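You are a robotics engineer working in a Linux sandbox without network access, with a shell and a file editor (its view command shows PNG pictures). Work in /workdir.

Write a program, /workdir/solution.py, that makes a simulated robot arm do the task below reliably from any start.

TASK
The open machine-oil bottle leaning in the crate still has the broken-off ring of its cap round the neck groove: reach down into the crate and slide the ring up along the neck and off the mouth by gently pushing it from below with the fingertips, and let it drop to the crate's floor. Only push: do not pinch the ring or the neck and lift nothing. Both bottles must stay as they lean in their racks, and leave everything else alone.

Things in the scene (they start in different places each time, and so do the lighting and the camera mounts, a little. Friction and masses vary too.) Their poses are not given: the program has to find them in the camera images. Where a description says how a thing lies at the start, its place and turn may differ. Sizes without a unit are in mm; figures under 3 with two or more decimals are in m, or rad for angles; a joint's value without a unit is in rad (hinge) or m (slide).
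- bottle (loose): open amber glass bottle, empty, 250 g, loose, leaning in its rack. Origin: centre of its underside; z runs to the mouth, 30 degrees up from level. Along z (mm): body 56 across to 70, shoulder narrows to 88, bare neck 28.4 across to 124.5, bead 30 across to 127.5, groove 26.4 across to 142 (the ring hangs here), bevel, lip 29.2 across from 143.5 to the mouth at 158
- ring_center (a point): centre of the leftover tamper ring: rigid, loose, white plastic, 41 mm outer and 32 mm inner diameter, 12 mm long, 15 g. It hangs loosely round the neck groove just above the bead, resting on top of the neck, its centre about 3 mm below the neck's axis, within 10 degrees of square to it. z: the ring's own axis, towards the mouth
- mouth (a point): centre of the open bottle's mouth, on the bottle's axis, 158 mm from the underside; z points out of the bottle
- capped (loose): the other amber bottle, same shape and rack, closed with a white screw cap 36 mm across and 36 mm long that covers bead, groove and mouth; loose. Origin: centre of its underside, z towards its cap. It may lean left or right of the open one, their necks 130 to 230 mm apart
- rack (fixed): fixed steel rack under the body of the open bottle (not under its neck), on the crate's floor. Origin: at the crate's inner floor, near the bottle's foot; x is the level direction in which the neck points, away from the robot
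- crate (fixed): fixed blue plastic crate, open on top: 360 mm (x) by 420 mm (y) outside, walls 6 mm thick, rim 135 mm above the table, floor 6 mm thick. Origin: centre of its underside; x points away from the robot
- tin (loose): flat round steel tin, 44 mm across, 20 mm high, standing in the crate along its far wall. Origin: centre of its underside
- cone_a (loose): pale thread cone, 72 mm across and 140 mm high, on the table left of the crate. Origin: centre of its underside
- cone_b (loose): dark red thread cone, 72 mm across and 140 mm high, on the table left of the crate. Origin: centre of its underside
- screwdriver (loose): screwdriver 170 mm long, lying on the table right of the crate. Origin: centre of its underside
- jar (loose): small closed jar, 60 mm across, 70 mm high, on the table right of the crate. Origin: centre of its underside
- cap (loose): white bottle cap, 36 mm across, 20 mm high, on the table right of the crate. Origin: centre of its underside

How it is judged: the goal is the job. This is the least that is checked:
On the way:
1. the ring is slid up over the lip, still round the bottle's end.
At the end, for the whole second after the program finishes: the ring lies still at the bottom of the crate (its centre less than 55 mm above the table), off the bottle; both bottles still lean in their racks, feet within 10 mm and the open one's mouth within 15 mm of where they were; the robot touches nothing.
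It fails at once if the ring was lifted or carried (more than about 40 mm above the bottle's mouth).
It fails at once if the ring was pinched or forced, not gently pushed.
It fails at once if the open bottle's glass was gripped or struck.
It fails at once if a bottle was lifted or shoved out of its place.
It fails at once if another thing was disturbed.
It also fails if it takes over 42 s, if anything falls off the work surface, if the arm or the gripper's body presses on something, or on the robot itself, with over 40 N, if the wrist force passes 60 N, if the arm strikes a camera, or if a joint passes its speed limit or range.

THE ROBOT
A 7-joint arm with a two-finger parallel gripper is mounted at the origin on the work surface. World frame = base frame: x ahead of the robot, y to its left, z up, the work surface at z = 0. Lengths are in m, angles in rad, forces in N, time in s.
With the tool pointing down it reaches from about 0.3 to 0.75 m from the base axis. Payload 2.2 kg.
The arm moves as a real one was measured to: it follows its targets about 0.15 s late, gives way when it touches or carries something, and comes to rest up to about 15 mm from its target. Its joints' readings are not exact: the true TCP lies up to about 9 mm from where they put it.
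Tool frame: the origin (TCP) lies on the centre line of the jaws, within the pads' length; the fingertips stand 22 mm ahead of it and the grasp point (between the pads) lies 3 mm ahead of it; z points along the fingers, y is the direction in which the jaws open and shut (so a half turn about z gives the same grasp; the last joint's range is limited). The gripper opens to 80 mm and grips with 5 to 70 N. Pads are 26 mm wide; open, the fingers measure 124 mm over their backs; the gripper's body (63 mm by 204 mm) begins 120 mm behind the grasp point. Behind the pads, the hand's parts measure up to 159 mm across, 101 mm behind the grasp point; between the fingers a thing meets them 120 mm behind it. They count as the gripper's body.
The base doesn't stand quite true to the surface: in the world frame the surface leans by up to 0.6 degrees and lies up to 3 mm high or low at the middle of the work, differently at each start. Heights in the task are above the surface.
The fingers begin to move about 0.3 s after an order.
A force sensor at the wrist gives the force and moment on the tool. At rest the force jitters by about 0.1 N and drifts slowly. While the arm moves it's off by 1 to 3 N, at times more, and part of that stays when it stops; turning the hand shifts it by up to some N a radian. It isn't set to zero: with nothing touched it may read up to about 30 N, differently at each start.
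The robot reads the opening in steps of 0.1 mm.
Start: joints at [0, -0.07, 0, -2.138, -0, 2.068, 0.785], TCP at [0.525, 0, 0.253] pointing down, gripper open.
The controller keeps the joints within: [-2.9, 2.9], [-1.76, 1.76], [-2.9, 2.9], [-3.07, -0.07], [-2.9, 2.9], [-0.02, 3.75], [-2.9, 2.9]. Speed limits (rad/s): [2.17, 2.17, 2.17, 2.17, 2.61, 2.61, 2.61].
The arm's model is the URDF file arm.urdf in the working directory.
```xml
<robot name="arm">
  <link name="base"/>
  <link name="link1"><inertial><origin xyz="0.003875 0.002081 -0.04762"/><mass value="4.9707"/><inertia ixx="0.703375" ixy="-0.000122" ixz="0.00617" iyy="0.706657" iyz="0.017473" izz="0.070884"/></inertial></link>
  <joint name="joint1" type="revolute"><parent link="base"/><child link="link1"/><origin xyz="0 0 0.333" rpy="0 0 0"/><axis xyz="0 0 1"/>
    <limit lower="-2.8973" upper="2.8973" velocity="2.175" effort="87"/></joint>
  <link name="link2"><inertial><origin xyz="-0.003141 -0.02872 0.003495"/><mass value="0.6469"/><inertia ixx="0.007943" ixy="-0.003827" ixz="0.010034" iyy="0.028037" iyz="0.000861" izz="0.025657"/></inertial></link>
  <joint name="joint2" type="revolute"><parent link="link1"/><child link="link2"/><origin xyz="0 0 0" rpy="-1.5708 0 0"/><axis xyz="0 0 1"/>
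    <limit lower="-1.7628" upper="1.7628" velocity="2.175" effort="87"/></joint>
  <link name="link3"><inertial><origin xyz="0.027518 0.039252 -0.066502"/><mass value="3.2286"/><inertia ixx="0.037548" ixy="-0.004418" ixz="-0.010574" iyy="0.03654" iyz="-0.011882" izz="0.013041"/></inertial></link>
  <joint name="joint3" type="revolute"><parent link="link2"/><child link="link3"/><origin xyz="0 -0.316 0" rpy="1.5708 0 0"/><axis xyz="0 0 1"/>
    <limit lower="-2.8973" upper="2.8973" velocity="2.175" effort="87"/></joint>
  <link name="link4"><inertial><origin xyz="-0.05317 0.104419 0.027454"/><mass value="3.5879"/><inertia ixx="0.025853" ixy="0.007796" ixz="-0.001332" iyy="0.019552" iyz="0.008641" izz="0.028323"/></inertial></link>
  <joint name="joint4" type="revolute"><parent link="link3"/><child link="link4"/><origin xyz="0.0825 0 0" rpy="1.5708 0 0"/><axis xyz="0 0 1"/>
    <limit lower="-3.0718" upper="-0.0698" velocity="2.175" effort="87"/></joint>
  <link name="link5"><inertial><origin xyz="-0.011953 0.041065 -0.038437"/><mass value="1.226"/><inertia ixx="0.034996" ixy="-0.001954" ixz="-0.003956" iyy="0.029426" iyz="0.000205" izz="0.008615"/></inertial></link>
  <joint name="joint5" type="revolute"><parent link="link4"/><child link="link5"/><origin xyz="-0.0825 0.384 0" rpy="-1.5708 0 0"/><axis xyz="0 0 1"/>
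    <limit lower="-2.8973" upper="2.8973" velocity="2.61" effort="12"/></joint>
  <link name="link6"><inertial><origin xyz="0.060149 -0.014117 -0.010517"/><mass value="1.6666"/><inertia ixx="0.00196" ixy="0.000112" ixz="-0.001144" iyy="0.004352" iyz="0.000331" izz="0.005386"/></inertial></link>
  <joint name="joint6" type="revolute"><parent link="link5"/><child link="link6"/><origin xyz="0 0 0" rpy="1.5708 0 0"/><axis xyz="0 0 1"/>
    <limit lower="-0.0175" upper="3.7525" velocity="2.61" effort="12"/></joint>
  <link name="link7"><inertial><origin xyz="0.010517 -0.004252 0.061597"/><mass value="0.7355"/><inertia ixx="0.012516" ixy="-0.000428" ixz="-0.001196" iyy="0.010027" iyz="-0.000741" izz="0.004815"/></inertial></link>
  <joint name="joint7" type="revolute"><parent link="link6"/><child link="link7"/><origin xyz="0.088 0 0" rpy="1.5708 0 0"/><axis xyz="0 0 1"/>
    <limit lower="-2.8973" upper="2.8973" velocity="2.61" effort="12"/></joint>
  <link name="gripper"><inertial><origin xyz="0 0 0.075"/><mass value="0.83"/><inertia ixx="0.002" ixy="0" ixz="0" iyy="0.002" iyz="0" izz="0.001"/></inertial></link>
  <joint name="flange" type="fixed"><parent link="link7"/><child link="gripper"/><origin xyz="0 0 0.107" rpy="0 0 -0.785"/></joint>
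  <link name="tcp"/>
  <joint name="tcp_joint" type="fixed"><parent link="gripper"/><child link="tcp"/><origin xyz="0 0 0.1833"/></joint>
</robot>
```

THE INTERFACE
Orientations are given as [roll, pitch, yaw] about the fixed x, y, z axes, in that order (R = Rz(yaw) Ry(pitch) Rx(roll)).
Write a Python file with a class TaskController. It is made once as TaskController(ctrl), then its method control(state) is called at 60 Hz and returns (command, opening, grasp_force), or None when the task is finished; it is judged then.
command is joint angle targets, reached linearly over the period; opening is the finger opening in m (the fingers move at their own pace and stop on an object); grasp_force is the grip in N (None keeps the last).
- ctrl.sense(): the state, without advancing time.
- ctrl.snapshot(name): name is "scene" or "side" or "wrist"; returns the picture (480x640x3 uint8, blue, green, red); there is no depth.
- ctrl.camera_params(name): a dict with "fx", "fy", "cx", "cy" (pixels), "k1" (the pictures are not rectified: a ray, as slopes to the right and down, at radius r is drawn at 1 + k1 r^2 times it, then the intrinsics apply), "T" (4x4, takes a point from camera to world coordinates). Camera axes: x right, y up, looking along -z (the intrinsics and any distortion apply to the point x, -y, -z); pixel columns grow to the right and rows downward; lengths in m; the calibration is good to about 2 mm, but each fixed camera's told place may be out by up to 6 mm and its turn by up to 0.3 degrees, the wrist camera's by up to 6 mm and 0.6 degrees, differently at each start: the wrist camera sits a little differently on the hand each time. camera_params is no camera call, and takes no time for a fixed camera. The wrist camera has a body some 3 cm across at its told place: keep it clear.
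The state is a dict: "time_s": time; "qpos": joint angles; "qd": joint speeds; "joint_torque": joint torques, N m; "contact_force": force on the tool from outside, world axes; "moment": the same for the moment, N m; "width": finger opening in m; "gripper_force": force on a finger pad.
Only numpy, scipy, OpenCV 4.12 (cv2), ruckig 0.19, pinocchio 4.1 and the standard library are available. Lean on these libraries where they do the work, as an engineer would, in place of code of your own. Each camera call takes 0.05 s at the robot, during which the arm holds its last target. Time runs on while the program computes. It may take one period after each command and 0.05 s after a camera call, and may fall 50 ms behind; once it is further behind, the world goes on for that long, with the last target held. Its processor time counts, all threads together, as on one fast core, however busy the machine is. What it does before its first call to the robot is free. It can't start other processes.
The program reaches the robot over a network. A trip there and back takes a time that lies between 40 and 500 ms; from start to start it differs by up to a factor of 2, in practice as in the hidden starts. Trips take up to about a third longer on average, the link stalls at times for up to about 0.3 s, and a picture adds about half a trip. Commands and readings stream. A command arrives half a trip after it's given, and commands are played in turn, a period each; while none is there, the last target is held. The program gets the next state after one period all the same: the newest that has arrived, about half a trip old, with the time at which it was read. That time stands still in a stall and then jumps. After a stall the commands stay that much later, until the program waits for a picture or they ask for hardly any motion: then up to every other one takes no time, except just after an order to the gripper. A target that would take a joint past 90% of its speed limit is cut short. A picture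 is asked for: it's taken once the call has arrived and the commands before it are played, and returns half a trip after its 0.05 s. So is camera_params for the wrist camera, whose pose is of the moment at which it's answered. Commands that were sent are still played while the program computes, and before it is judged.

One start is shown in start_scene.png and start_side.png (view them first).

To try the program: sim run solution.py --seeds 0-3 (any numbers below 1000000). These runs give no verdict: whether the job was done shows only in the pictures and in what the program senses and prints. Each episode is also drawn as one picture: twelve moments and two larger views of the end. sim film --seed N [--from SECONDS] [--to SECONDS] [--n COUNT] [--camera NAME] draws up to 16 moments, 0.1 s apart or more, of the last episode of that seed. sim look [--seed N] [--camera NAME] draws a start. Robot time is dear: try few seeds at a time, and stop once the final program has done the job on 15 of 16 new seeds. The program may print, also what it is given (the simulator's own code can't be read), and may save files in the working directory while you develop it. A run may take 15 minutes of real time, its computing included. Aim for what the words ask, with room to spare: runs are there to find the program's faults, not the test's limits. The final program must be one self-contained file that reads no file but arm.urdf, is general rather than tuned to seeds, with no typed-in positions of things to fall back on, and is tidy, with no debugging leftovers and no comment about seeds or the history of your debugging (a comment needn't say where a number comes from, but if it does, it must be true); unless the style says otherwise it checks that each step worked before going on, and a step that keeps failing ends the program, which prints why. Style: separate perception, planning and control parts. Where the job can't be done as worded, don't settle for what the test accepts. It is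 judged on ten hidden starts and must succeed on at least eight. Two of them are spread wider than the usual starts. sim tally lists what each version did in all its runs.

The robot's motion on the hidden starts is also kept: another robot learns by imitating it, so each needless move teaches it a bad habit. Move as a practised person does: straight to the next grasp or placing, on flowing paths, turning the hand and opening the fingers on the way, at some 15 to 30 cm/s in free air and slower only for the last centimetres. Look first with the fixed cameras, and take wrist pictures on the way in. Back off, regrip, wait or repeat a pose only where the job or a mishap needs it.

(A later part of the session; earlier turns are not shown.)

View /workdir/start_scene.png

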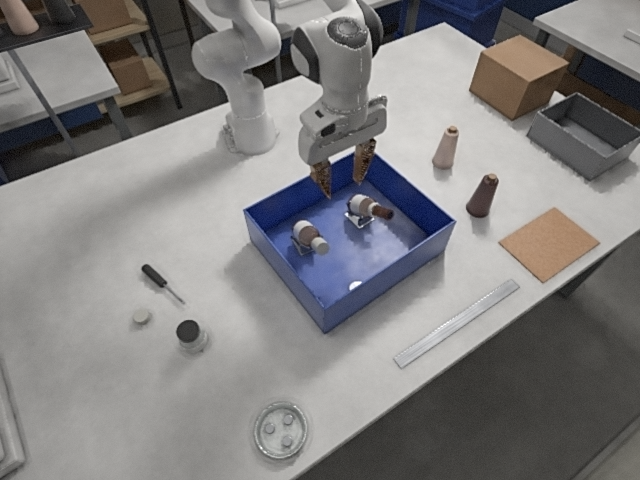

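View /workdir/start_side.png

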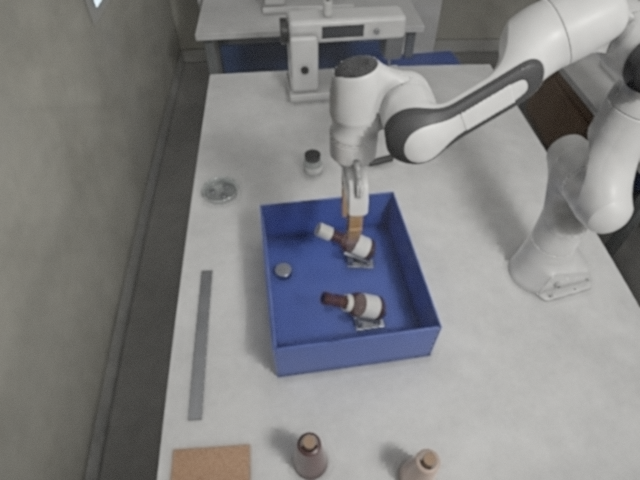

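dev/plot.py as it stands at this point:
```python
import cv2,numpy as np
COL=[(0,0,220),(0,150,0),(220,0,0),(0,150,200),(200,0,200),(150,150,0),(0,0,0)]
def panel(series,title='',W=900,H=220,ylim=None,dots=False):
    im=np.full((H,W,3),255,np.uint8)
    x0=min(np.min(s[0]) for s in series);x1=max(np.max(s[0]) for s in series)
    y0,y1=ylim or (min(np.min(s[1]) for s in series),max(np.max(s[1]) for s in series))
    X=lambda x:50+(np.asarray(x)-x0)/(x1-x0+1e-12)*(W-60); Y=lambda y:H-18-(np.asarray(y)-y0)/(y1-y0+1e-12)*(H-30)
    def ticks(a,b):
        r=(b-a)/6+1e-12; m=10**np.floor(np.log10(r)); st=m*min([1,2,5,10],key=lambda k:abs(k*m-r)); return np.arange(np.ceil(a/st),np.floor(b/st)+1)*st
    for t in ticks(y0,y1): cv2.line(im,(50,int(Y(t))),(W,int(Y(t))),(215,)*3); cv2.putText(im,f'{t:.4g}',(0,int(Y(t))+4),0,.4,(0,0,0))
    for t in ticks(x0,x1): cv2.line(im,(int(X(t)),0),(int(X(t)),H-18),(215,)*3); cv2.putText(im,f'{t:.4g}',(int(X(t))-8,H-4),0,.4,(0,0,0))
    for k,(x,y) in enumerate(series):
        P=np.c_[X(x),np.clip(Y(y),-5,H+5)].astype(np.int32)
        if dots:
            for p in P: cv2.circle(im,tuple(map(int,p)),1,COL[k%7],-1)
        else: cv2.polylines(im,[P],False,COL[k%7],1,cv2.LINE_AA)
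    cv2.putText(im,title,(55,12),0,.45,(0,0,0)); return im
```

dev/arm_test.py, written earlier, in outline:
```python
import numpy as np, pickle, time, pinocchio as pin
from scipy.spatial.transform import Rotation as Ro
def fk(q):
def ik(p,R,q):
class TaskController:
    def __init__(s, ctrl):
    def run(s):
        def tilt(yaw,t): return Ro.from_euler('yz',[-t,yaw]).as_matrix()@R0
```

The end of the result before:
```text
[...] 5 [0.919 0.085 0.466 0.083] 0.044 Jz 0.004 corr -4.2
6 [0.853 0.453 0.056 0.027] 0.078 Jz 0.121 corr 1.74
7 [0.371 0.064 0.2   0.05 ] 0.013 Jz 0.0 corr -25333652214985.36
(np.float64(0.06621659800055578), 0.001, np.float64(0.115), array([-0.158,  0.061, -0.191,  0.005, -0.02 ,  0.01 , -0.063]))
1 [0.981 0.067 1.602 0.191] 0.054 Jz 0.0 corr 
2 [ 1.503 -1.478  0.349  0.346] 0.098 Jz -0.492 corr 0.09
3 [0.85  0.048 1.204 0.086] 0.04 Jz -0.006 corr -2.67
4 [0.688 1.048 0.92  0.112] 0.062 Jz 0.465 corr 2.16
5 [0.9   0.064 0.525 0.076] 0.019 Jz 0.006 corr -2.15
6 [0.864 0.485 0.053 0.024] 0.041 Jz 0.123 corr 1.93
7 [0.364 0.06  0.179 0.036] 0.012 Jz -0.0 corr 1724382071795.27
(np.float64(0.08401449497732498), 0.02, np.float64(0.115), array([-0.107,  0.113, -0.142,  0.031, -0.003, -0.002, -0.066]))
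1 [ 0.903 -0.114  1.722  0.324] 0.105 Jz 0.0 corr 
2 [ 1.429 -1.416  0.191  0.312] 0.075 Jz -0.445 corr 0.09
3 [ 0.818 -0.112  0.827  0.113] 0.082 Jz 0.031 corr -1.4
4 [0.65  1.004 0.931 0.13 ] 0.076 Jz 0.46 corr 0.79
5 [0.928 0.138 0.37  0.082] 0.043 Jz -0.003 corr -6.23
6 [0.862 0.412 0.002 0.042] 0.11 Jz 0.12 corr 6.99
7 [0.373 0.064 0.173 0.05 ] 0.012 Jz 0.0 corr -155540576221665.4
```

```bash
cd /workdir; cat > dev/ident3.py <<'E'
import sys; sys.path.insert(0,'dev')
from plot import *; from arm_test import fk,M,Dt,F,pin
import pickle,glob
from scipy.signal import savgol_filter,lfilter
np.set_printoptions(precision=3,suppress=True,linewidth=170)
Kq=np.diag([40,30,50,25,35,25,10.]);Kx=np.diag([750.]*3+[15.]*3);Dq=np.diag([4,6,5,5,3,2,1.]);Dx=np.diag([37.]*3+[2.]*3)
G=M.getFrameId('gripper')
for f in sorted(glob.glob('data/arm_*')):
    L=pickle.load(open(f,'rb'))
    t=np.array([s['time_s'] for s,c in L]); u=np.array([c[0] for s,c in L]); tc=np.arange(len(L))/60
    _,ix=np.unique(t,return_index=True)
    g=lambda k:np.array([s[k] for s,c in L])[ix]
    t=t[ix]; q,qd,tau=g('qpos'),g('qd'),g('joint_torque')
    Gv=np.array([pin.computeGeneralizedGravity(M,Dt,a).copy() for a in q])
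    J=np.array([pin.computeFrameJacobian(M,Dt,a,G,pin.LOCAL_WORLD_ALIGNED).copy() for a in q]); Jt=J.transpose(0,2,1)
    R=np.array([fk(a)[:3,:3] for a in q])
    K=Kq+Jt@Kx@J; D=Dq+Jt@Dx@J
    v=savgol_filter(qd,9,2,axis=0); tu=np.arange(0,t[-1],1/60)
    vv=np.array([np.interp(tu,t,qd[:,j]) for j in range(7)]).T; aa=savgol_filter(vv,11,2,deriv=1,delta=1/60,axis=0); acc=np.array([np.interp(t,tu,aa[:,j]) for j in range(7)]).T
    dyn=np.array([pin.rnea(M,Dt,a,b,c).copy() for a,b,c in zip(q,v,acc)])-Gv
    I=np.eye(7); gz=np.array([0,0,9.81])
    X=np.concatenate([np.sign(v)[:,:,None]*I,np.ones_like(v)[:,:,None]*I,v[:,:,None]*I,acc[:,:,None]*I,Jt[:,:,:3]@gz[:,None]]+[Jt[:,:,3:]@np.cross(R[:,:,k],gz)[...,None] for k in range(3)],2)
    m=abs(v)>0.005; res=[]
    for d in np.arange(0.02,0.16,0.005):
        e=np.array([np.interp(t-d,tc,u[:,j]) for j in range(7)]).T-q
        y=(K@e[...,None]-D@qd[...,None])[...,0]-dyn
        p=np.linalg.lstsq(X[m],y[m],rcond=None)[0]; r=y-X@p
        res.append((r[m].std(),d,p,[r[m[:,j],j].std() for j in range(7)]))
    b=min(res,key=lambda r:r[0]); print(b[:2],np.array(b[3])); print(b[2][:28].reshape(4,7),b[2][28:])
E
python3 dev/ident3.py
```

```text
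(np.float64(0.054056091021011374), np.float64(0.11500000000000002)) [0.062 0.085 0.059 0.046 0.011 0.062 0.004]
[[ 0.953  1.527  0.801  0.679  0.921  0.852  0.37 ]
 [-0.094 -1.059 -0.076  0.641  0.01   0.194  0.006]
 [ 1.454  0.413  1.34   1.02   0.467  0.175  0.196]
 [ 0.217  0.351  0.114  0.121  0.096  0.042  0.047]] [ 0.038  0.006 -0.013  0.039]
(np.float64(0.054520561238682104), np.float64(0.11500000000000002)) [0.055 0.098 0.044 0.049 0.007 0.02  0.004]
[[ 0.982  1.516  0.832  0.679  0.918  0.863  0.371]
 [ 0.067 -1.139  0.07   0.702 -0.01   0.203 -0.006]
 [ 1.717  0.34   1.352  0.949  0.475  0.141  0.195]
 [ 0.197  0.346  0.119  0.111  0.094  0.043  0.046]] [ 0.021  0.008 -0.016  0.038]
(np.float64(0.056013660754630504), np.float64(0.13)) [0.082 0.071 0.055 0.051 0.015 0.06  0.008]
[[ 0.927  1.428  0.816  0.678  0.914  0.854  0.37 ]
 [-0.119 -1.031 -0.116  0.638  0.048  0.151  0.04 ]
 [ 1.639  0.578  1.538  1.161  0.523  0.13   0.23 ]
 [ 0.245  0.368  0.187  0.142  0.108  0.044  0.052]] [ 0.025  0.018 -0.006  0.029]
```

```bash
cd /workdir; python3 - <<'E'
import pickle,glob,cv2,numpy as np,sys
sys.path.insert(0,'dev'); from arm_test import fk
fs=sorted(glob.glob('data/start_*'))
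D=[pickle.load(open(f,'rb')) for f in fs]
d=D[7]; im,p=d['wrist']; T=np.linalg.inv(fk(d['state']['qpos']))@p['T']; print(T.round(4))
def pr(P):
    c=(np.linalg.inv(T)@np.c_[P,np.ones(len(P))].T).T; x=c[:,0]/-c[:,2]; y=-c[:,1]/-c[:,2]; k=1+p['k1']*(x*x+y*y); return np.c_[p['fx']*x*k+p['cx'],p['fy']*y*k+p['cy']]
big=cv2.resize(im[240:],None,fx=3,fy=3,interpolation=cv2.INTER_CUBIC)
for s in (1,-1):
  for x in (.013,-.013):
    for u in pr(np.array([[x,s*.04025,z] for z in np.arange(.022,-.1,-.02)])): cv2.circle(big,(int(u[0]*3+1),int((u[1]-240)*3+1)),3,(0,255,0),-1)
b2=cv2.resize(D[13]['wrist'][0][250:370,200:520],None,fx=6,fy=6,interpolation=cv2.INTER_CUBIC)
cv2.imwrite('pics/z.png',np.vstack([big,b2]))
E
```

View /workdir/pics/z.png

```text
[[-2.000e-04  9.661e-01  2.581e-01  7.580e-02]
 [ 1.000e+00  4.000e-04 -7.000e-04 -1.110e-02]
 [-8.000e-04  2.581e-01 -9.661e-01 -1.640e-01]
 [ 0.000e+00  0.000e+00  0.000e+00  1.000e+00]]
```

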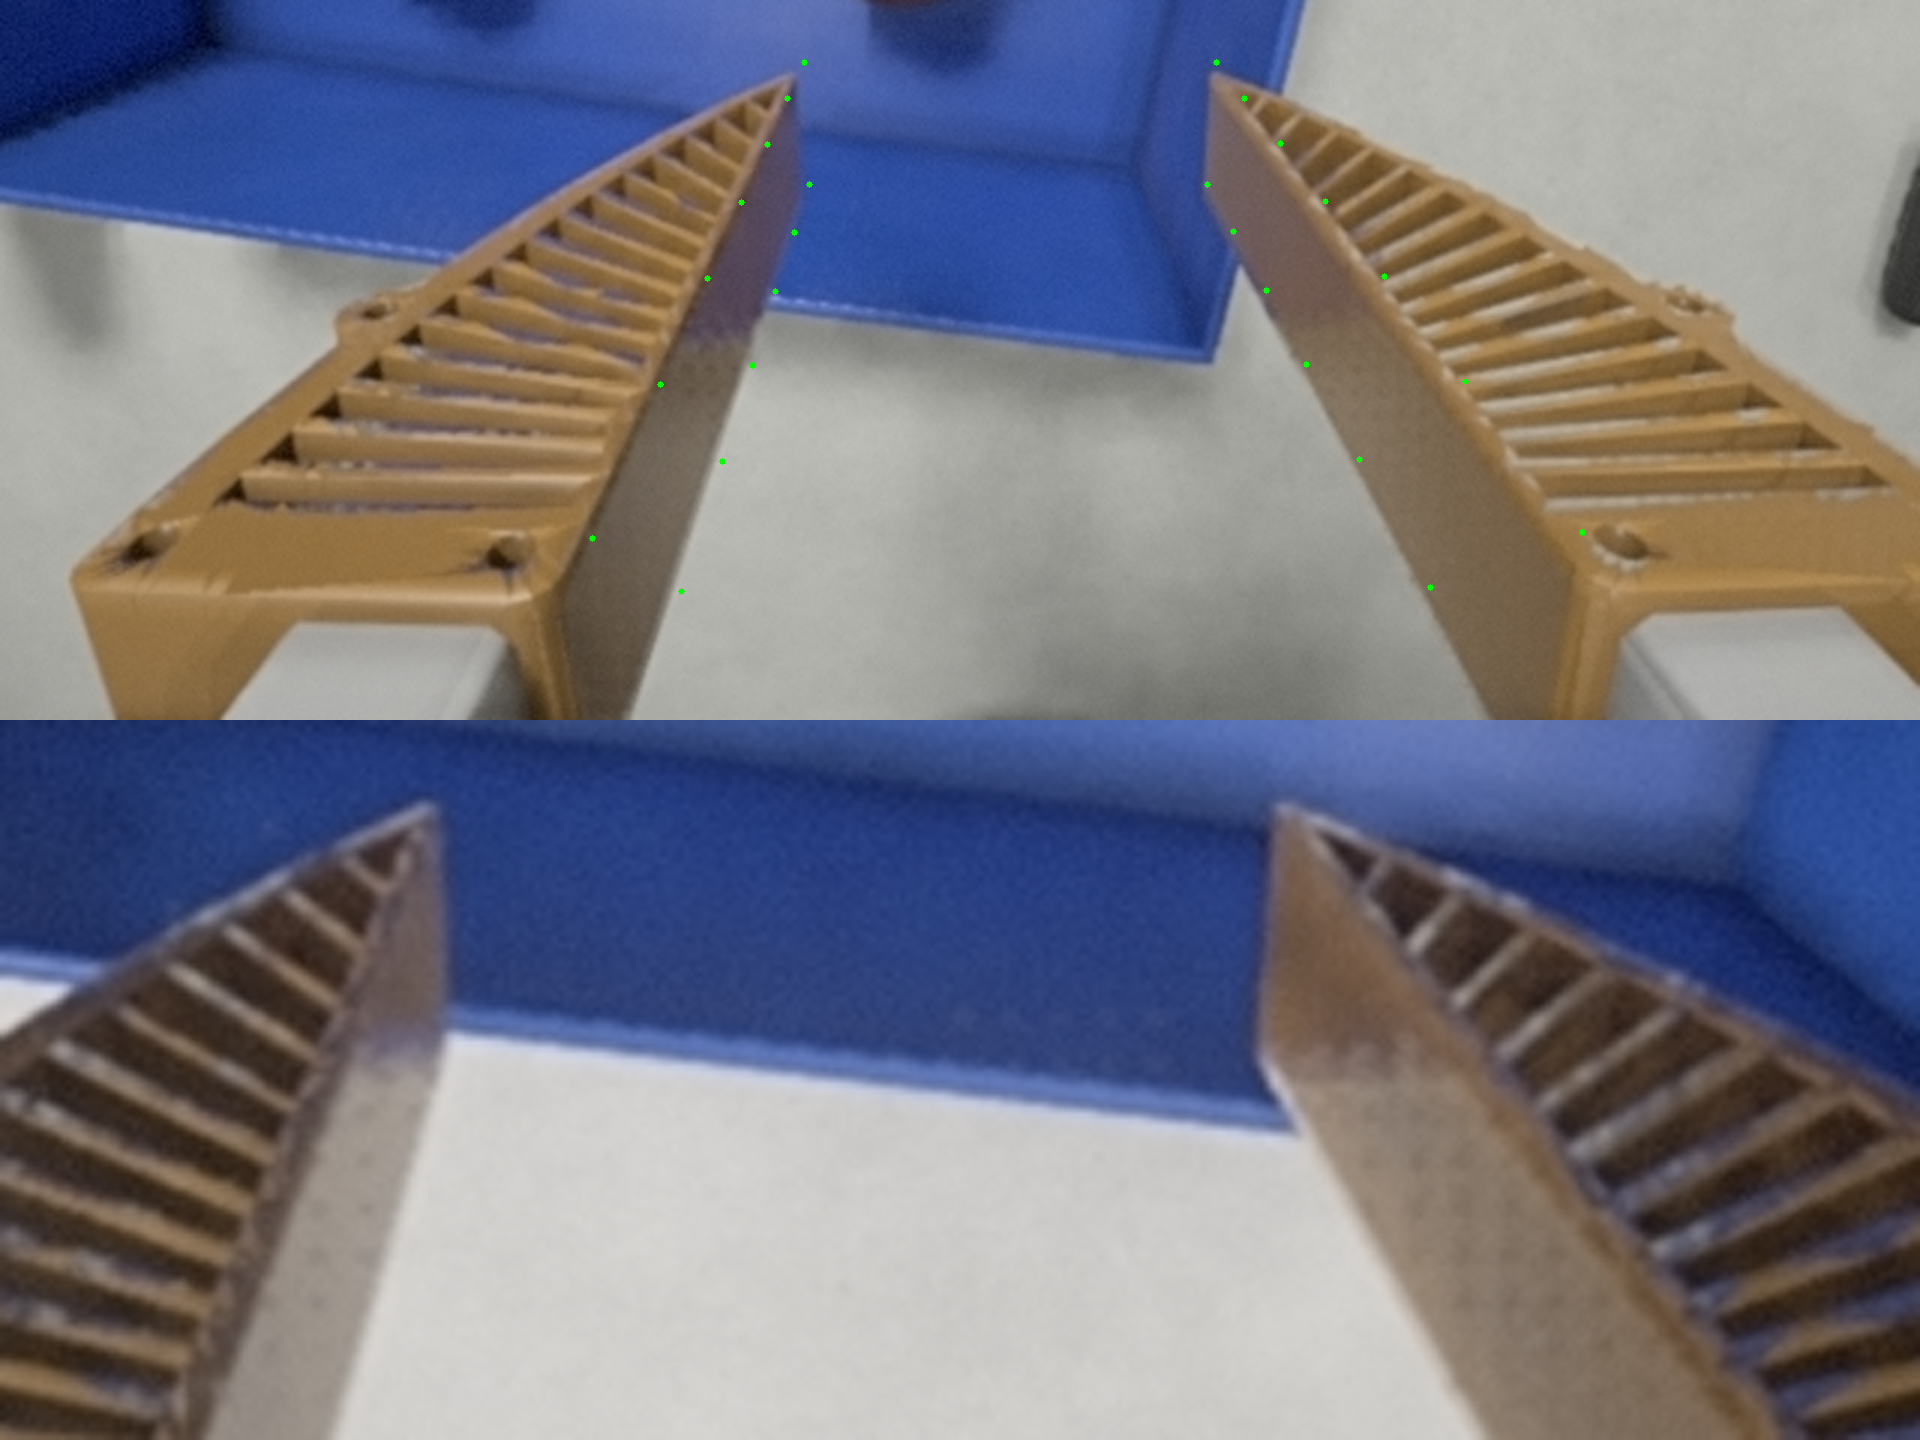

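```bash
cd /workdir; python3 - <<'E'
import pickle,glob,cv2,numpy as np,sys
fs=sorted(glob.glob('data/start_*'))
D=[pickle.load(open(f,'rb')) for f in fs]
def ray(p,u,v):
    x=np.array([(u-p['cx'])/p['fx'],(v-p['cy'])/p['fy']]); y=x.copy()
    for _ in range(5): y=x/(1+p['k1']*y@y)
    d=p['T'][:3,:3]@[y[0],-y[1],-1]; return p['T'][:3,3],d/np.linalg.norm(d)
def tri(R):
    A=sum(np.eye(3)-np.outer(d,d) for o,d in R); return np.linalg.solve(A,sum((np.eye(3)-np.outer(d,d))@o for o,d in R))
for k,w,s,c in ((7,(295,79),(200+(1574-1440)/1.6,140+(521-360)*280/360),(180+(1752-1440)/1.6,120+(539-360)/1.5)),(6,(262,124),(200+(1124-960)/1.6,140+(550-360)*280/360),(180+(1263-960)/1.6,120+(529-360)/1.5))):
    d=D[k]; print(tri([ray(d['wrist'][1],*w),ray(d['side'][1],*s),ray(d['scene'][1],*c)]))
im=D[7]['wrist'][0]; print(im[135,274:288]); print(im[104,268:280]); print(im[70:250:4,296])
E
```

```text
[0.64841958 0.03054855 0.12728204]
[0.61304588 0.06156917 0.12601538]
[[182 107  82]
 [179 105  80]
 [181 107  82]
 [181 109  85]
 [178 109  87]
 [169 106  88]
 [154 100  89]
 [120  77  75]
 [ 88  56  62]
 [ 72  49  62]
 [ 71  54  72]
 [ 68  54  74]
 [ 62  49  71]
 [ 70  57  79]]
[[177 110  87]
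 [168 105  85]
 [164 111  94]
 [188 147 134]
 [211 182 173]
 [211 193 188]
 [205 195 192]
 [199 194 192]
 [195 193 192]
 [169 168 168]
 [119 119 122]
 [ 81  82  88]]
[[156  97  81]
 [108  79  75]
 [ 67  58  56]
 [ 59  57  61]
 [ 51  60  88]
 [ 37  48  82]
 [ 39  52  84]
 [ 33  47  79]
 [ 41  53  80]
 [ 51  58  76]
 [160 162 165]
 [178 180 179]
 [170 171 171]
 [170 171 171]
 [115 106 114]
 [ 71  55  75]
 [ 65  52  75]
 [ 67  55  79]
 [ 63  51  75]
 [ 63  52  75]
 [ 59  50  73]
 [ 59  51  75]
 [ 58  51  76]
 [ 59  54  80]
 [ 60  59  85]
 [ 99 103 124]
 [108 114 132]
 [121 127 143]
 [126 132 148]
 [125 130 146]
 [130 136 150]
 [130 134 149]
 [116 120 134]
 [145 148 155]
 [169 168 167]
 [168 167 165]
 [169 167 165]
 [167 165 163]
 [168 166 165]
 [167 165 163]
 [169 165 164]
 [ 72  64  74]
 [ 58  43  60]
 [ 89  54  54]
 [108  57  43]]
```

```bash
cd /workdir; cat > dev/p_head.py <<'E'
"""Push the tamper ring off the neck of the open bottle that leans in the crate.

Perception   finds the open bottle with the fixed cameras, then fits the outlines of bottle,
             ring and fingers in wrist pictures, so the neck is known relative to the fingertips.
Planning     lays out the hand's paths in the bottle's frame.
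Control      makes the compliant arm follow them to a fraction of a millimetre.
TaskController runs the steps and checks each one.
"""
from collections import deque
from dataclasses import dataclass, replace

import cv2
import numpy as np
import pinocchio as pin
from scipy.interpolate import CubicSpline, PchipInterpolator
from scipy.ndimage import map_coordinates
from scipy.optimize import least_squares
from scipy.spatial.transform import Rotation

cv2.setNumThreads(1)

MM = 1e-3
PERIOD = 1 / 60

# Bottle frame: origin at the centre of the underside, x along the axis to the mouth,
# y level and to the left, z square to both and upwards. The profile is (x, radius).
PROFILE = MM * np.array([(0, 28), (70, 28), (88, 14.2), (124.5, 14.2), (124.5, 15), (127.5, 15),
                         (127.5, 13.2), (142, 13.2), (143.5, 14.6), (158, 14.6)])
NECK_START, BEAD_END, MOUTH = 88 * MM, 127.5 * MM, 158 * MM
NECK_RADIUS = 14.2 * MM
LABEL = (14 * MM, 56 * MM)
LABEL_RADIUS = 28.3 * MM
LEAN = np.radians(30)
FOOT_HEIGHT = 47.5 * MM          # the rack holds the bottle's origin this high above the table
RING_RADIUS, RING_LENGTH = 20.5 * MM, 12 * MM

# A finger is a wedge: its flat pad faces the other finger, its back tapers to the tip.
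TIP_AHEAD = 22 * MM
PAD_HALF_WIDTH = 13 * MM
TIP_THICKNESS, FINGER_TAPER = 1.5 * MM, 0.36


class StepFailed(Exception):
    """A step did not work and cannot be repeated."""


def pose_of(rotation, position):
    pose = np.eye(4)
    pose[:3, :3], pose[:3, 3] = rotation, position
    return pose


def moved(pose, points):
    return points @ pose[:3, :3].T + pose[:3, 3]


def turn(pitch, yaw):
    """Rotation that raises the x axis by pitch and then swings it left by yaw."""
    return pin.rpy.rpyToMatrix(0.0, -pitch, yaw)


E
cat > dev/p_perc.py <<'E'
# ----------------------------------------------------------------------------------------------
# Perception
# ----------------------------------------------------------------------------------------------

CRATE, GLASS, WHITE, FINGER = range(4)
TYPICAL_COLOUR = np.array([(170, 100, 70), (55, 60, 100), (190, 190, 190), (60, 95, 130)], float)


@dataclass
class View:
    """A picture, its camera, and the hand's pose and opening when it was taken."""
    image: np.ndarray
    lens: dict
    pose: np.ndarray
    hand: np.ndarray
    opening: float

    def project(self, points):
        local = (points - self.pose[:3, 3]) @ self.pose[:3, :3]
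        slope = local[..., :2] * (1, -1) / -local[..., 2:]
        slope = slope * (1 + self.lens["k1"] * np.minimum((slope ** 2).sum(-1, keepdims=True), 2))
        return slope * (self.lens["fx"], self.lens["fy"]) + (self.lens["cx"], self.lens["cy"])

    def paint(self, canvas, points, value):
        """Fill the convex outline of world points."""
        hull = cv2.convexHull(np.round(16 * self.project(points)).astype(np.int32))
        cv2.fillConvexPoly(canvas, hull, value, shift=4)

    def paint_fingers(self, canvas, value, margin=0.0):
        for side in (1, -1):
            corners = [(x * (PAD_HALF_WIDTH + margin), side * (self.opening / 2 + y), TIP_AHEAD - back)
                       for x in (1, -1) for back in (-margin, 0.1)
                       for y in (-margin, TIP_THICKNESS + FINGER_TAPER * back + margin)]
            self.paint(canvas, moved(self.hand, np.array(corners)), value)

    def colour_classes(self):
        """Soft per-pixel memberships, indexed by CRATE, GLASS and WHITE."""
        blue, green, red = cv2.split(self.image.astype(np.float32))
        blueness = (blue - red) / (blue + red + 20)
        redness = (red - green) / (red + green + 20)
        crate = np.clip((blueness - 0.08) / 0.1, 0, 1)
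        glass = np.clip((redness - 0.03) / 0.05, 0, 1) * (1 - crate)
        white = np.clip((green - 70) / 30, 0, 1) * (1 - crate) * (1 - glass)
        return np.dstack([crate, glass, white])


def lookup(image, pixels):
    """Nearest pixel values; zero outside the picture."""
    col, row = np.moveaxis(np.rint(pixels).astype(int), -1, 0)
    inside = (col >= 0) & (col < image.shape[1]) & (row >= 0) & (row < image.shape[0])
    values = image[row * inside, col * inside]
    values[~inside] = 0
    return values


def image_normals(view, points, tangents):
    """Pixels of outline points and unit normals to the outline there."""
    pixels = view.project(points)
    along = view.project(points + 0.1 * MM * tangents) - pixels
    normals = along[:, ::-1] * (1, -1)
    return pixels, normals / np.linalg.norm(normals, axis=1, keepdims=True)


def colour_steps(image, pixels, normals, reach):
    """Offsets along each normal, and the change of colour per pixel at each of them."""
    offsets = np.arange(-reach - 1, reach + 1.25, 0.5)
    spots = (pixels[:, None, None] + offsets[:, None, None] * normals[:, None, None]
             + np.array([-1, 0, 1])[:, None] * (normals[:, ::-1] * (1, -1))[:, None, None])
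    where = [spots[..., 1], spots[..., 0]]
    profile = np.stack([map_coordinates(image[..., c], where, np.float32, order=1, mode="nearest").mean(-1)
                        for c in range(3)], -1)
    return offsets[2:-2], (profile[:, 4:] - profile[:, :-4]) / 2


def strongest_edge(offsets, response, least=3.0):
    """Sub-pixel offset of each row's peak, and whether it is a clear one."""
    rows = np.arange(len(response))
    peak = response.argmax(1)
    inner = np.clip(peak, 1, len(offsets) - 2)
    before, top, after = (response[rows, inner + k] for k in (-1, 0, 1))
    shift = 0.5 * (after - before) / np.maximum(2 * top - before - after, 1e-6)
    return offsets[inner] + 0.5 * np.clip(shift, -1, 1), (peak == inner) & (top > least)


def finger_outline(opening):
    """Points and tangents, in the tool frame, of the finger edges that stand out in a wrist picture."""
    back = np.linspace(4, 45, 16) * MM
    rear = np.linspace(6, 80, 20) * MM
    across = np.linspace(-0.75, 0.75, 10) * PAD_HALF_WIDTH
    points, tangents = [], []
    for side in (1, -1):
        pad = side * opening / 2
        points += [(PAD_HALF_WIDTH, pad + side * (TIP_THICKNESS + FINGER_TAPER * b), TIP_AHEAD - b) for b in back]
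        points += [(x, pad, TIP_AHEAD) for x in across]
        points += [(-PAD_HALF_WIDTH, pad, TIP_AHEAD - b) for b in rear]
        tangents += ([(0, FINGER_TAPER, -side)] * len(back) + [(side, 0, 0)] * len(across)
                     + [(0, 0, side)] * len(rear))
    return np.array(points), np.array(tangents, float)


def calibrate_mount(view):
    """Pose of the wrist camera on the hand, corrected so that the fingers appear where they are."""
    told = np.linalg.inv(view.hand) @ view.pose
    points, tangents = finger_outline(view.opening)
    spread = np.array([3.5 * MM] * 3 + [np.radians(0.3)] * 3)

    def on_hand(error):
        return replace(view, pose=pose_of(pin.exp3(error[3:]) @ told[:3, :3], told[:3, 3] + error[:3]))

    def response(pixels, normals, reach):
        # The background is either the blue crate or the pale table: bluer than a finger in both cases.
        offsets, steps = colour_steps(view.image, pixels, normals, reach)
        return offsets, steps @ (0.9, 0.1, -0.3)

    pixels, normals = image_normals(on_hand(np.zeros(6)), points, tangents)
    offsets, strength = response(pixels, normals, 28)
    shifts = np.mgrid[-8:9, -8:9, -8:9].reshape(3, -1).T * MM
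    slopes = np.array([((on_hand(np.r_[axis * MM, 0, 0, 0]).project(points) - pixels) * normals).sum(1) / MM
                       for axis in np.eye(3)])
    columns = np.clip(np.rint(2 * (shifts @ slopes - offsets[0])).astype(int), 0, len(offsets) - 1)
    score = np.sqrt(np.maximum(strength, 0))[np.arange(len(points)), columns].sum(1)
    error = np.r_[shifts[score.argmax()], 0, 0, 0]
    for reach in (4, 2.5):
        pixels, normals = image_normals(on_hand(error), points, tangents)
        offset, clear = strongest_edge(*response(pixels, normals, reach))
        target = pixels + offset[:, None] * normals

        def misfit(e):
            return ((on_hand(e).project(points) - target) * normals).sum(1)[clear]

        error = least_squares(lambda e: np.r_[misfit(e) / 0.4, e / spread], error,
                              x_scale=spread, loss="soft_l1", ftol=1e-4).x
    if (np.abs(misfit(error)) < 1).sum() < 0.5 * len(points):
        raise StepFailed("the fingers' outlines were not found in the wrist picture")
    return on_hand(error).pose


@dataclass
class Bottle:
    """The open bottle with its ring.

    values: world x, y, z of the axis at the bead; pitch and yaw of the axis;
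            the ring's centre (x, y, z), pitch and yaw in the bottle frame.
    """
    values: np.ndarray

    @property
    def pose(self):
        rotation = turn(*self.values[3:5])
        return pose_of(rotation, self.values[:3] - BEAD_END * rotation[:, 0])

    @property
    def ring_pose(self):
        return self.pose @ pose_of(turn(*self.values[8:10]), self.values[5:8])

    @property
    def ring_rear(self):
        """How far along the axis the ring's rear face lies."""
        return self.values[5] - RING_LENGTH / 2


def circle(x, radius, count=32):
    angle = np.linspace(0, 2 * np.pi, count, endpoint=False)
    return np.c_[np.full(count, x), radius * np.cos(angle), radius * np.sin(angle)]


def rim_outline(x, radius, count):
    points = circle(x, radius, count)
    return points, np.cross((1, 0, 0), points) / radius


def flank_outline(eye, start, end, radius, count):
    """The two lines along which a cylinder about the x axis is grazed by rays from the eye."""
    half = np.arccos(radius / np.hypot(eye[1], eye[2]))
    angle = np.repeat(np.arctan2(eye[2], eye[1]) + np.array([half, -half]), count)
    points = np.c_[np.tile(np.linspace(start, end, count), 2), radius * np.cos(angle), radius * np.sin(angle)]
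    return points, np.tile((1.0, 0, 0), (2 * count, 1))


def render(view, bottle):
    """Which material each pixel should show. The cameras see the bottle from its mouth's side."""
    canvas = np.full(view.image.shape[:2], CRATE, np.uint8)
    pose, ring_front = bottle.pose, bottle.ring_rear + RING_LENGTH

    def glass(start, end):
        for (x0, r0), (x1, r1) in zip(PROFILE, PROFILE[1:]):
            a, b = max(x0, start), min(x1, end)
            if a < b:
                ra, rb = np.interp((a, b), (x0, x1), (r0, r1))
                view.paint(canvas, moved(pose, np.r_[circle(a, ra), circle(b, rb)]), GLASS)

    glass(0, LABEL[0])
    view.paint(canvas, moved(pose, np.concatenate([circle(x, LABEL_RADIUS) for x in LABEL])), WHITE)
    glass(LABEL[1], ring_front)
    ring = np.concatenate([circle(x * RING_LENGTH / 2, RING_RADIUS) for x in (-1, 1)])
    view.paint(canvas, moved(bottle.ring_pose, ring), WHITE)
    glass(ring_front, MOUTH)
    view.paint_fingers(canvas, FINGER, margin=0.5 * MM)
    return canvas


def match_outline(view, bottle, reach):
    """Find the model's visible edges in the picture.

    Returns, for the glass and for the ring: model points, image normals, the pixels found, and how
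    many were looked for.
    """
    canvas = render(view, bottle)
    eye, ring_eye = (moved(np.linalg.inv(pose), view.pose[:3, 3]) for pose in (bottle.pose, bottle.ring_pose))
    half = RING_LENGTH / 2
    glass = [(flank_outline(eye, 90 * MM, 123 * MM, NECK_RADIUS, 18), GLASS),
             (flank_outline(eye, 145 * MM, 156 * MM, PROFILE[-1, 1], 8), GLASS),
             (rim_outline(MOUTH, PROFILE[-1, 1], 44), GLASS),
             (rim_outline(LABEL[0], LABEL_RADIUS, 56), WHITE),
             (rim_outline(LABEL[1], LABEL_RADIUS, 56), WHITE)]
    ring = [(flank_outline(ring_eye, -0.7 * half, 0.7 * half, RING_RADIUS, 6), WHITE),
            (rim_outline(-half, RING_RADIUS, 56), WHITE),
            (rim_outline(half, RING_RADIUS, 56), WHITE)]
    matches = []
    for pose, curves in ((bottle.pose, glass), (bottle.ring_pose, ring)):
        points, tangents = (np.concatenate([curve[k] for curve, _ in curves]) for k in (0, 1))
        owner = np.concatenate([np.full(len(curve[0]), material) for curve, material in curves])
        pixels, normals = image_normals(view, moved(pose, points), tangents @ pose[:3, :3].T)
        behind, ahead = (lookup(canvas, pixels + k * normals) for k in (-2, 2))
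        seen = ((behind != ahead) & ((behind == owner) | (ahead == owner))
                & (behind != FINGER) & (ahead != FINGER)
                & (pixels > reach + 2).all(1) & (pixels < np.array(canvas.shape[::-1]) - reach - 3).all(1))
        points, pixels, normals = points[seen], pixels[seen], normals[seen]
        change = TYPICAL_COLOUR[ahead[seen]] - TYPICAL_COLOUR[behind[seen]]
        change /= np.linalg.norm(change, axis=1, keepdims=True)
        offsets, steps = colour_steps(view.image, pixels, normals, reach)
        offset, clear = strongest_edge(offsets, np.einsum("nsc,nc->ns", steps, change))
        matches.append((points[clear], normals[clear], (pixels + offset[:, None] * normals)[clear], len(points)))
    return matches


def fit_bottle(views, guess, place_spread, reaches):
    """Refine a guess against the pictures' edges. Returns it and the shares of glass and ring edges found."""
    spread = np.r_[[place_spread] * 3, np.radians([0.5, 5]), 5 * MM, 1.5 * MM, 0.7 * MM, np.radians([6, 5])]
    expected = np.r_[guess.values[:3], LEAN, guess.values[4:6], 0, -2.3 * MM, 0, 0]
    values = guess.values
    for reach in reaches:
        matches = [match_outline(view, Bottle(values), reach) for view in views]

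        def misfits(v):
            poses = Bottle(v).pose, Bottle(v).ring_pose
            return [((view.project(moved(pose, points)) - target) * normals).sum(1)
                    for view, parts in zip(views, matches) for pose, (points, normals, target, _) in zip(poses, parts)]

        scale = max(0.5, 0.15 * reach)
        values = least_squares(lambda v: np.r_[np.concatenate(misfits(v)) / scale, (v - expected) / spread],
                               values, x_scale=spread, loss="soft_l1", ftol=1e-3).x
    found = np.reshape([(np.abs(m) < 1.2).sum() for m in misfits(values)], (-1, 2)).sum(0)
    sought = np.array([[part[3] for part in parts] for parts in matches]).sum(0)
    return Bottle(values), *(found / np.maximum(sought, 10))


def ring_evidence(views, pose):
    """Where along the neck its top is whitest over a ring's length, and how white (0 to 1)."""
    stations = np.arange(84, 160) * MM
    top = np.stack([np.c_[stations, np.full(len(stations), y * MM), np.full(len(stations), 17 * MM)]
                    for y in (-4, 0, 4)])
    white = np.mean([lookup(view.colour_classes(), view.project(moved(pose, top)))[..., WHITE].mean(0)
                     for view in views], 0)
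    count = round(RING_LENGTH / MM)
    whiteness = np.convolve(white, np.ones(count) / count, "valid")
    return stations[whiteness.argmax()] + RING_LENGTH / 2, whiteness.max()


def find_open_bottle(views):
    """Search the arm's workspace for a leaning bottle whose end is bare glass."""
    # Probes in the bottle frame (mm), each with what it gains from showing crate, glass or white.
    probes = ([((x, y, 27), (-1, 0, 1)) for x in (22, 35, 48) for y in (-9, 9)]
              + [((x, y, z), (-1, 1, 0)) for x, y, z in ((66, 0, 27), (74, 12, 20), (74, -12, 20))]
              + [((x, y, 12), (-1, 1, 0)) for x in (104, 112, 120) for y in (-6, 6)]
              + [((x, y, 9), (-1, 1.5, -1.5)) for x in (148, 155) for y in (-8, 0, 8)]
              + [((x, y, 0), (0.5, -0.5, -0.5)) for x in (112, 150) for y in (-30, 30)]
              + [((185, 0, 0), (0.5, -0.5, -0.5))])
    points = (np.array([p for p, _ in probes]) * MM) - (BEAD_END, 0, 0)
    gains = np.array([g for _, g in probes], np.float32)
    maps = []
    for view in views:
        clear = np.ones(view.image.shape[:2], np.uint8)
        view.paint_fingers(clear, 0, margin=4 * MM)
        maps.append(cv2.blur(view.colour_classes(), (3, 3)) * clear[..., None])

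    def best(places, yaws):
        scores = np.array([sum((lookup(classes, view.project(places[:, None] + points @ turn(LEAN, yaw).T))
                                * gains).sum((1, 2)) for view, classes in zip(views, maps)) for yaw in yaws])
        k, i = np.unravel_index(scores.argmax(), scores.shape)
        return places[i], yaws[k], scores[k, i] / len(views) / gains.max(1).sum()

    height = FOOT_HEIGHT + BEAD_END * np.sin(LEAN)
    places = np.mgrid[0.3:0.85:0.005, -0.45:0.45:0.005, height:height + 1].reshape(3, -1).T
    near = [lookup(cv2.dilate(classes, np.ones((9, 9))), view.project(places)) for view, classes in zip(views, maps)]
    places = places[sum(n[:, GLASS] > 0.6 for n in near) >= 2]
    if not len(places):
        raise StepFailed("no amber glass is in sight")
    place, yaw, _ = best(places, np.radians(np.arange(-64, 65, 8)))
    place, yaw, score = best(place + np.mgrid[-6:7:2, -6:7:2, -4:5:4].reshape(3, -1).T * MM,
                             yaw + np.radians(np.arange(-8, 9, 2)))
    bottle = Bottle(np.r_[place, LEAN, yaw, 0, 0, -2.3 * MM, 0, 0])
    bottle.values[5], _ = ring_evidence(views, bottle.pose)
    return bottle, score


E
cat dev/p_head.py dev/p_perc.py > dev/perc.py
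cat > dev/t1.py <<'E'
import sys; sys.path.insert(0,'dev')
from perc import *; import perc
from arm_test import fk
import pickle,glob,time
np.set_printoptions(precision=2,suppress=True,linewidth=170)
def draw(v,b,size=90,k=2.6):
    c=v.project(moved(b.pose,np.array([.1,0,0]))).astype(int)
    A=np.array([[k,0,k*(size-c[0])],[0,k,k*(size-c[1])]]); im=cv2.warpAffine(v.image,A,(int(2*size*k),)*2,flags=cv2.INTER_CUBIC)
    for pose,(p,n,t,_) in zip((b.pose,b.ring_pose),match_outline(v,b,3)):
        for u in t: cv2.circle(im,tuple(np.rint((A@np.r_[u,1])*16).astype(int)),16,(0,0,255),-1,shift=4)
        for u in v.project(moved(pose,p)): cv2.circle(im,tuple(np.rint((A@np.r_[u,1])*16).astype(int)),14,(0,255,0),-1,shift=4)
    return im
def load():
  out=[]
  for f in sorted(glob.glob('data/start_*')):
    d=pickle.load(open(f,'rb')); H=fk(d['state']['qpos'])
    out.append([View(d[n][0],d[n][1],d[n][1]['T'],H,d['state']['width']) for n in ('scene','side','wrist')])
  return out
if __name__=='__main__':
  ims=[]
  for V in load():
    t=time.process_time()
    try: m=calibrate_mount(V[2])
    except StepFailed as e: print(e); m=np.linalg.inv(V[2].hand)@V[2].pose
    told=np.linalg.inv(V[2].hand)@V[2].pose; V[2].pose=V[2].hand@m; t1=time.process_time()
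    b,s=find_open_bottle(V); t2=time.process_time()
    b2,g,r=fit_bottle(V[2:],b,.004,(8,4,2.5)); t3=time.process_time()
    print((m-told)[:3,3]*1e3,np.degrees(pin.log3(m[:3,:3]@told[:3,:3].T)),'%.2f'%s,b.values[:3]*1e3,(b2.values-b.values)[:3]*1e3,np.degrees(b2.values[[3,4,8,9]]),b2.values[5:8]*1e3,np.array([g,r]),np.array([t1-t,t2-t1,t3-t2]))
    ims.append(draw(V[2],b2))
  cv2.imwrite('pics/z.png',np.vstack([np.hstack(ims[i:i+4]) for i in range(0,16,4)]))
E
OMP_NUM_THREADS=1 python3 dev/t1.py
```

View /workdir/pics/z.png

```text
[-1.65 -1.65  4.27] [-0.02  1.31 -0.1 ] 0.53 [845.   449.   107.25] [0. 0. 0.] [30. 36.  0.  0.] [143.    0.   -2.3] [0. 0.] [0.05 0.25 0.02]
[0.6  5.63 2.38] [0.17 0.43 0.72] 0.65 [ 545.   -113.    107.25] [ 4.12 -3.22  4.1 ] [32.15 15.38 -9.39 -0.7 ] [132.61  -0.32  -3.01] [0.77 0.93] [0.04 0.23 0.05]
[ 2.82 -3.24  4.47] [-0.41  0.23 -0.92] 0.55 [ 528.   -210.    107.25] [ -2.48 -15.2   -8.39] [ 32.15 -22.63  -8.85  -4.93] [89.22  2.25 -2.33] [0.8 0.3] [0.04 0.22 0.06]
[-1.42 -2.33  7.93] [-0.65  0.16 -0.32] 0.71 [ 598.   -227.    107.25] [ 2.22 -6.43 -2.72] [29.97 -4.36 -4.55 -0.01] [99.77  0.36 -1.3 ] [0.45 0.9 ] [0.03 0.21 0.04]
[-5.11 -3.33 -1.15] [-0.13  0.05 -1.11] 0.82 [578.   227.   107.25] [ 1.2   4.97 -8.33] [ 30.34 -15.34  -5.74   1.25] [132.96   1.98  -2.45] [0.8  0.72] [0.03 0.27 0.06]
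[0.39 0.97 1.64] [-0.04 -0.77  0.6 ] 0.84 [565.    11.   107.25] [ 2.86 -2.08 -1.11] [ 30.83 -20.43  -0.24   0.77] [94.51 -0.   -0.4 ] [0.95 0.88] [0.04 0.28 0.06]
[-0.06 -2.01  8.71] [-0.37 -0.1   0.42] 0.86 [588.    62.   107.25] [ 4.61 -2.18 -1.88] [30.68 -6.98 -5.72 -0.24] [134.31  -0.43  -2.09] [0.9  0.93] [0.04 0.26 0.06]
[-1.05  1.21  3.86] [-0.    0.42 -0.01] 0.74 [623.    32.   107.25] [ 5.91 -3.8   2.47] [31.24 -0.36 -4.28  3.4 ] [132.93   0.03  -2.58] [0.93 0.83] [0.04 0.24 0.07]
[-0.2   0.93  6.79] [ 0.05  0.14 -0.84] 0.64 [511.   194.   107.25] [-5.57  5.78 -8.94] [32.3   7.45 -8.04  4.12] [133.62   0.79  -2.69] [0.88 0.91] [0.04 0.27 0.06]
[-1.16  0.81  3.15] [0.57 0.34 1.08] 0.50 [828.   449.   107.25] [0. 0. 0.] [30. -8.  0.  0.] [90.   0.  -2.3] [0. 0.] [0.04 0.24 0.02]
[2.55 3.16 2.28] [-0.39 -0.04  0.22] 0.54 [551.   -35.   107.25] [ 1.67 -6.91 -0.79] [31.26 -2.8  -6.18 -1.11] [135.4    0.37  -1.03] [0.84 0.89] [0.04 0.23 0.06]
[4.99 0.47 1.86] [ 0.33 -0.36  0.7 ] 0.73 [598.    30.   107.25] [ 2.23 -3.39 -7.27] [ 30.53 -23.78  -5.15   2.27] [132.78  -0.84  -2.81] [0.91 0.77] [0.04 0.25 0.06]
[-2.79 -2.79  3.27] [-1.07  0.14 -0.59] 0.83 [608.    10.   107.25] [ 3.15 -4.15  5.49] [ 31.9  -17.61  -6.35  -0.56] [133.    -0.53  -0.94] [0.95 0.79] [0.04 0.24 0.06]
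[-0.59 -2.85  6.69] [ 0.17  0.12 -0.12] 0.67 [ 645.   -112.    107.25] [-3.58 -2.37 -0.17] [ 29.71 -23.28   1.12  -1.49] [135.82   9.54  -2.44] [0.31 0.25] [0.04 0.21 0.03]
[ 3.08 -0.65  5.96] [-0.3  -0.34  0.53] 0.71 [553.    62.   107.25] [ 1.39 -2.16 -3.35] [30.98 18.58 -8.61  1.03] [132.97  -0.4   -2.01] [0.95 0.88] [0.02 0.21 0.06]
[-5.27  2.37  3.56] [-0.59  1.49 -1.03] 0.51 [851.   451.   107.25] [0. 0. 0.] [30. 32.  0.  0.] [90.   0.  -2.3] [0. 0.] [0.04 0.22 0.02]
```

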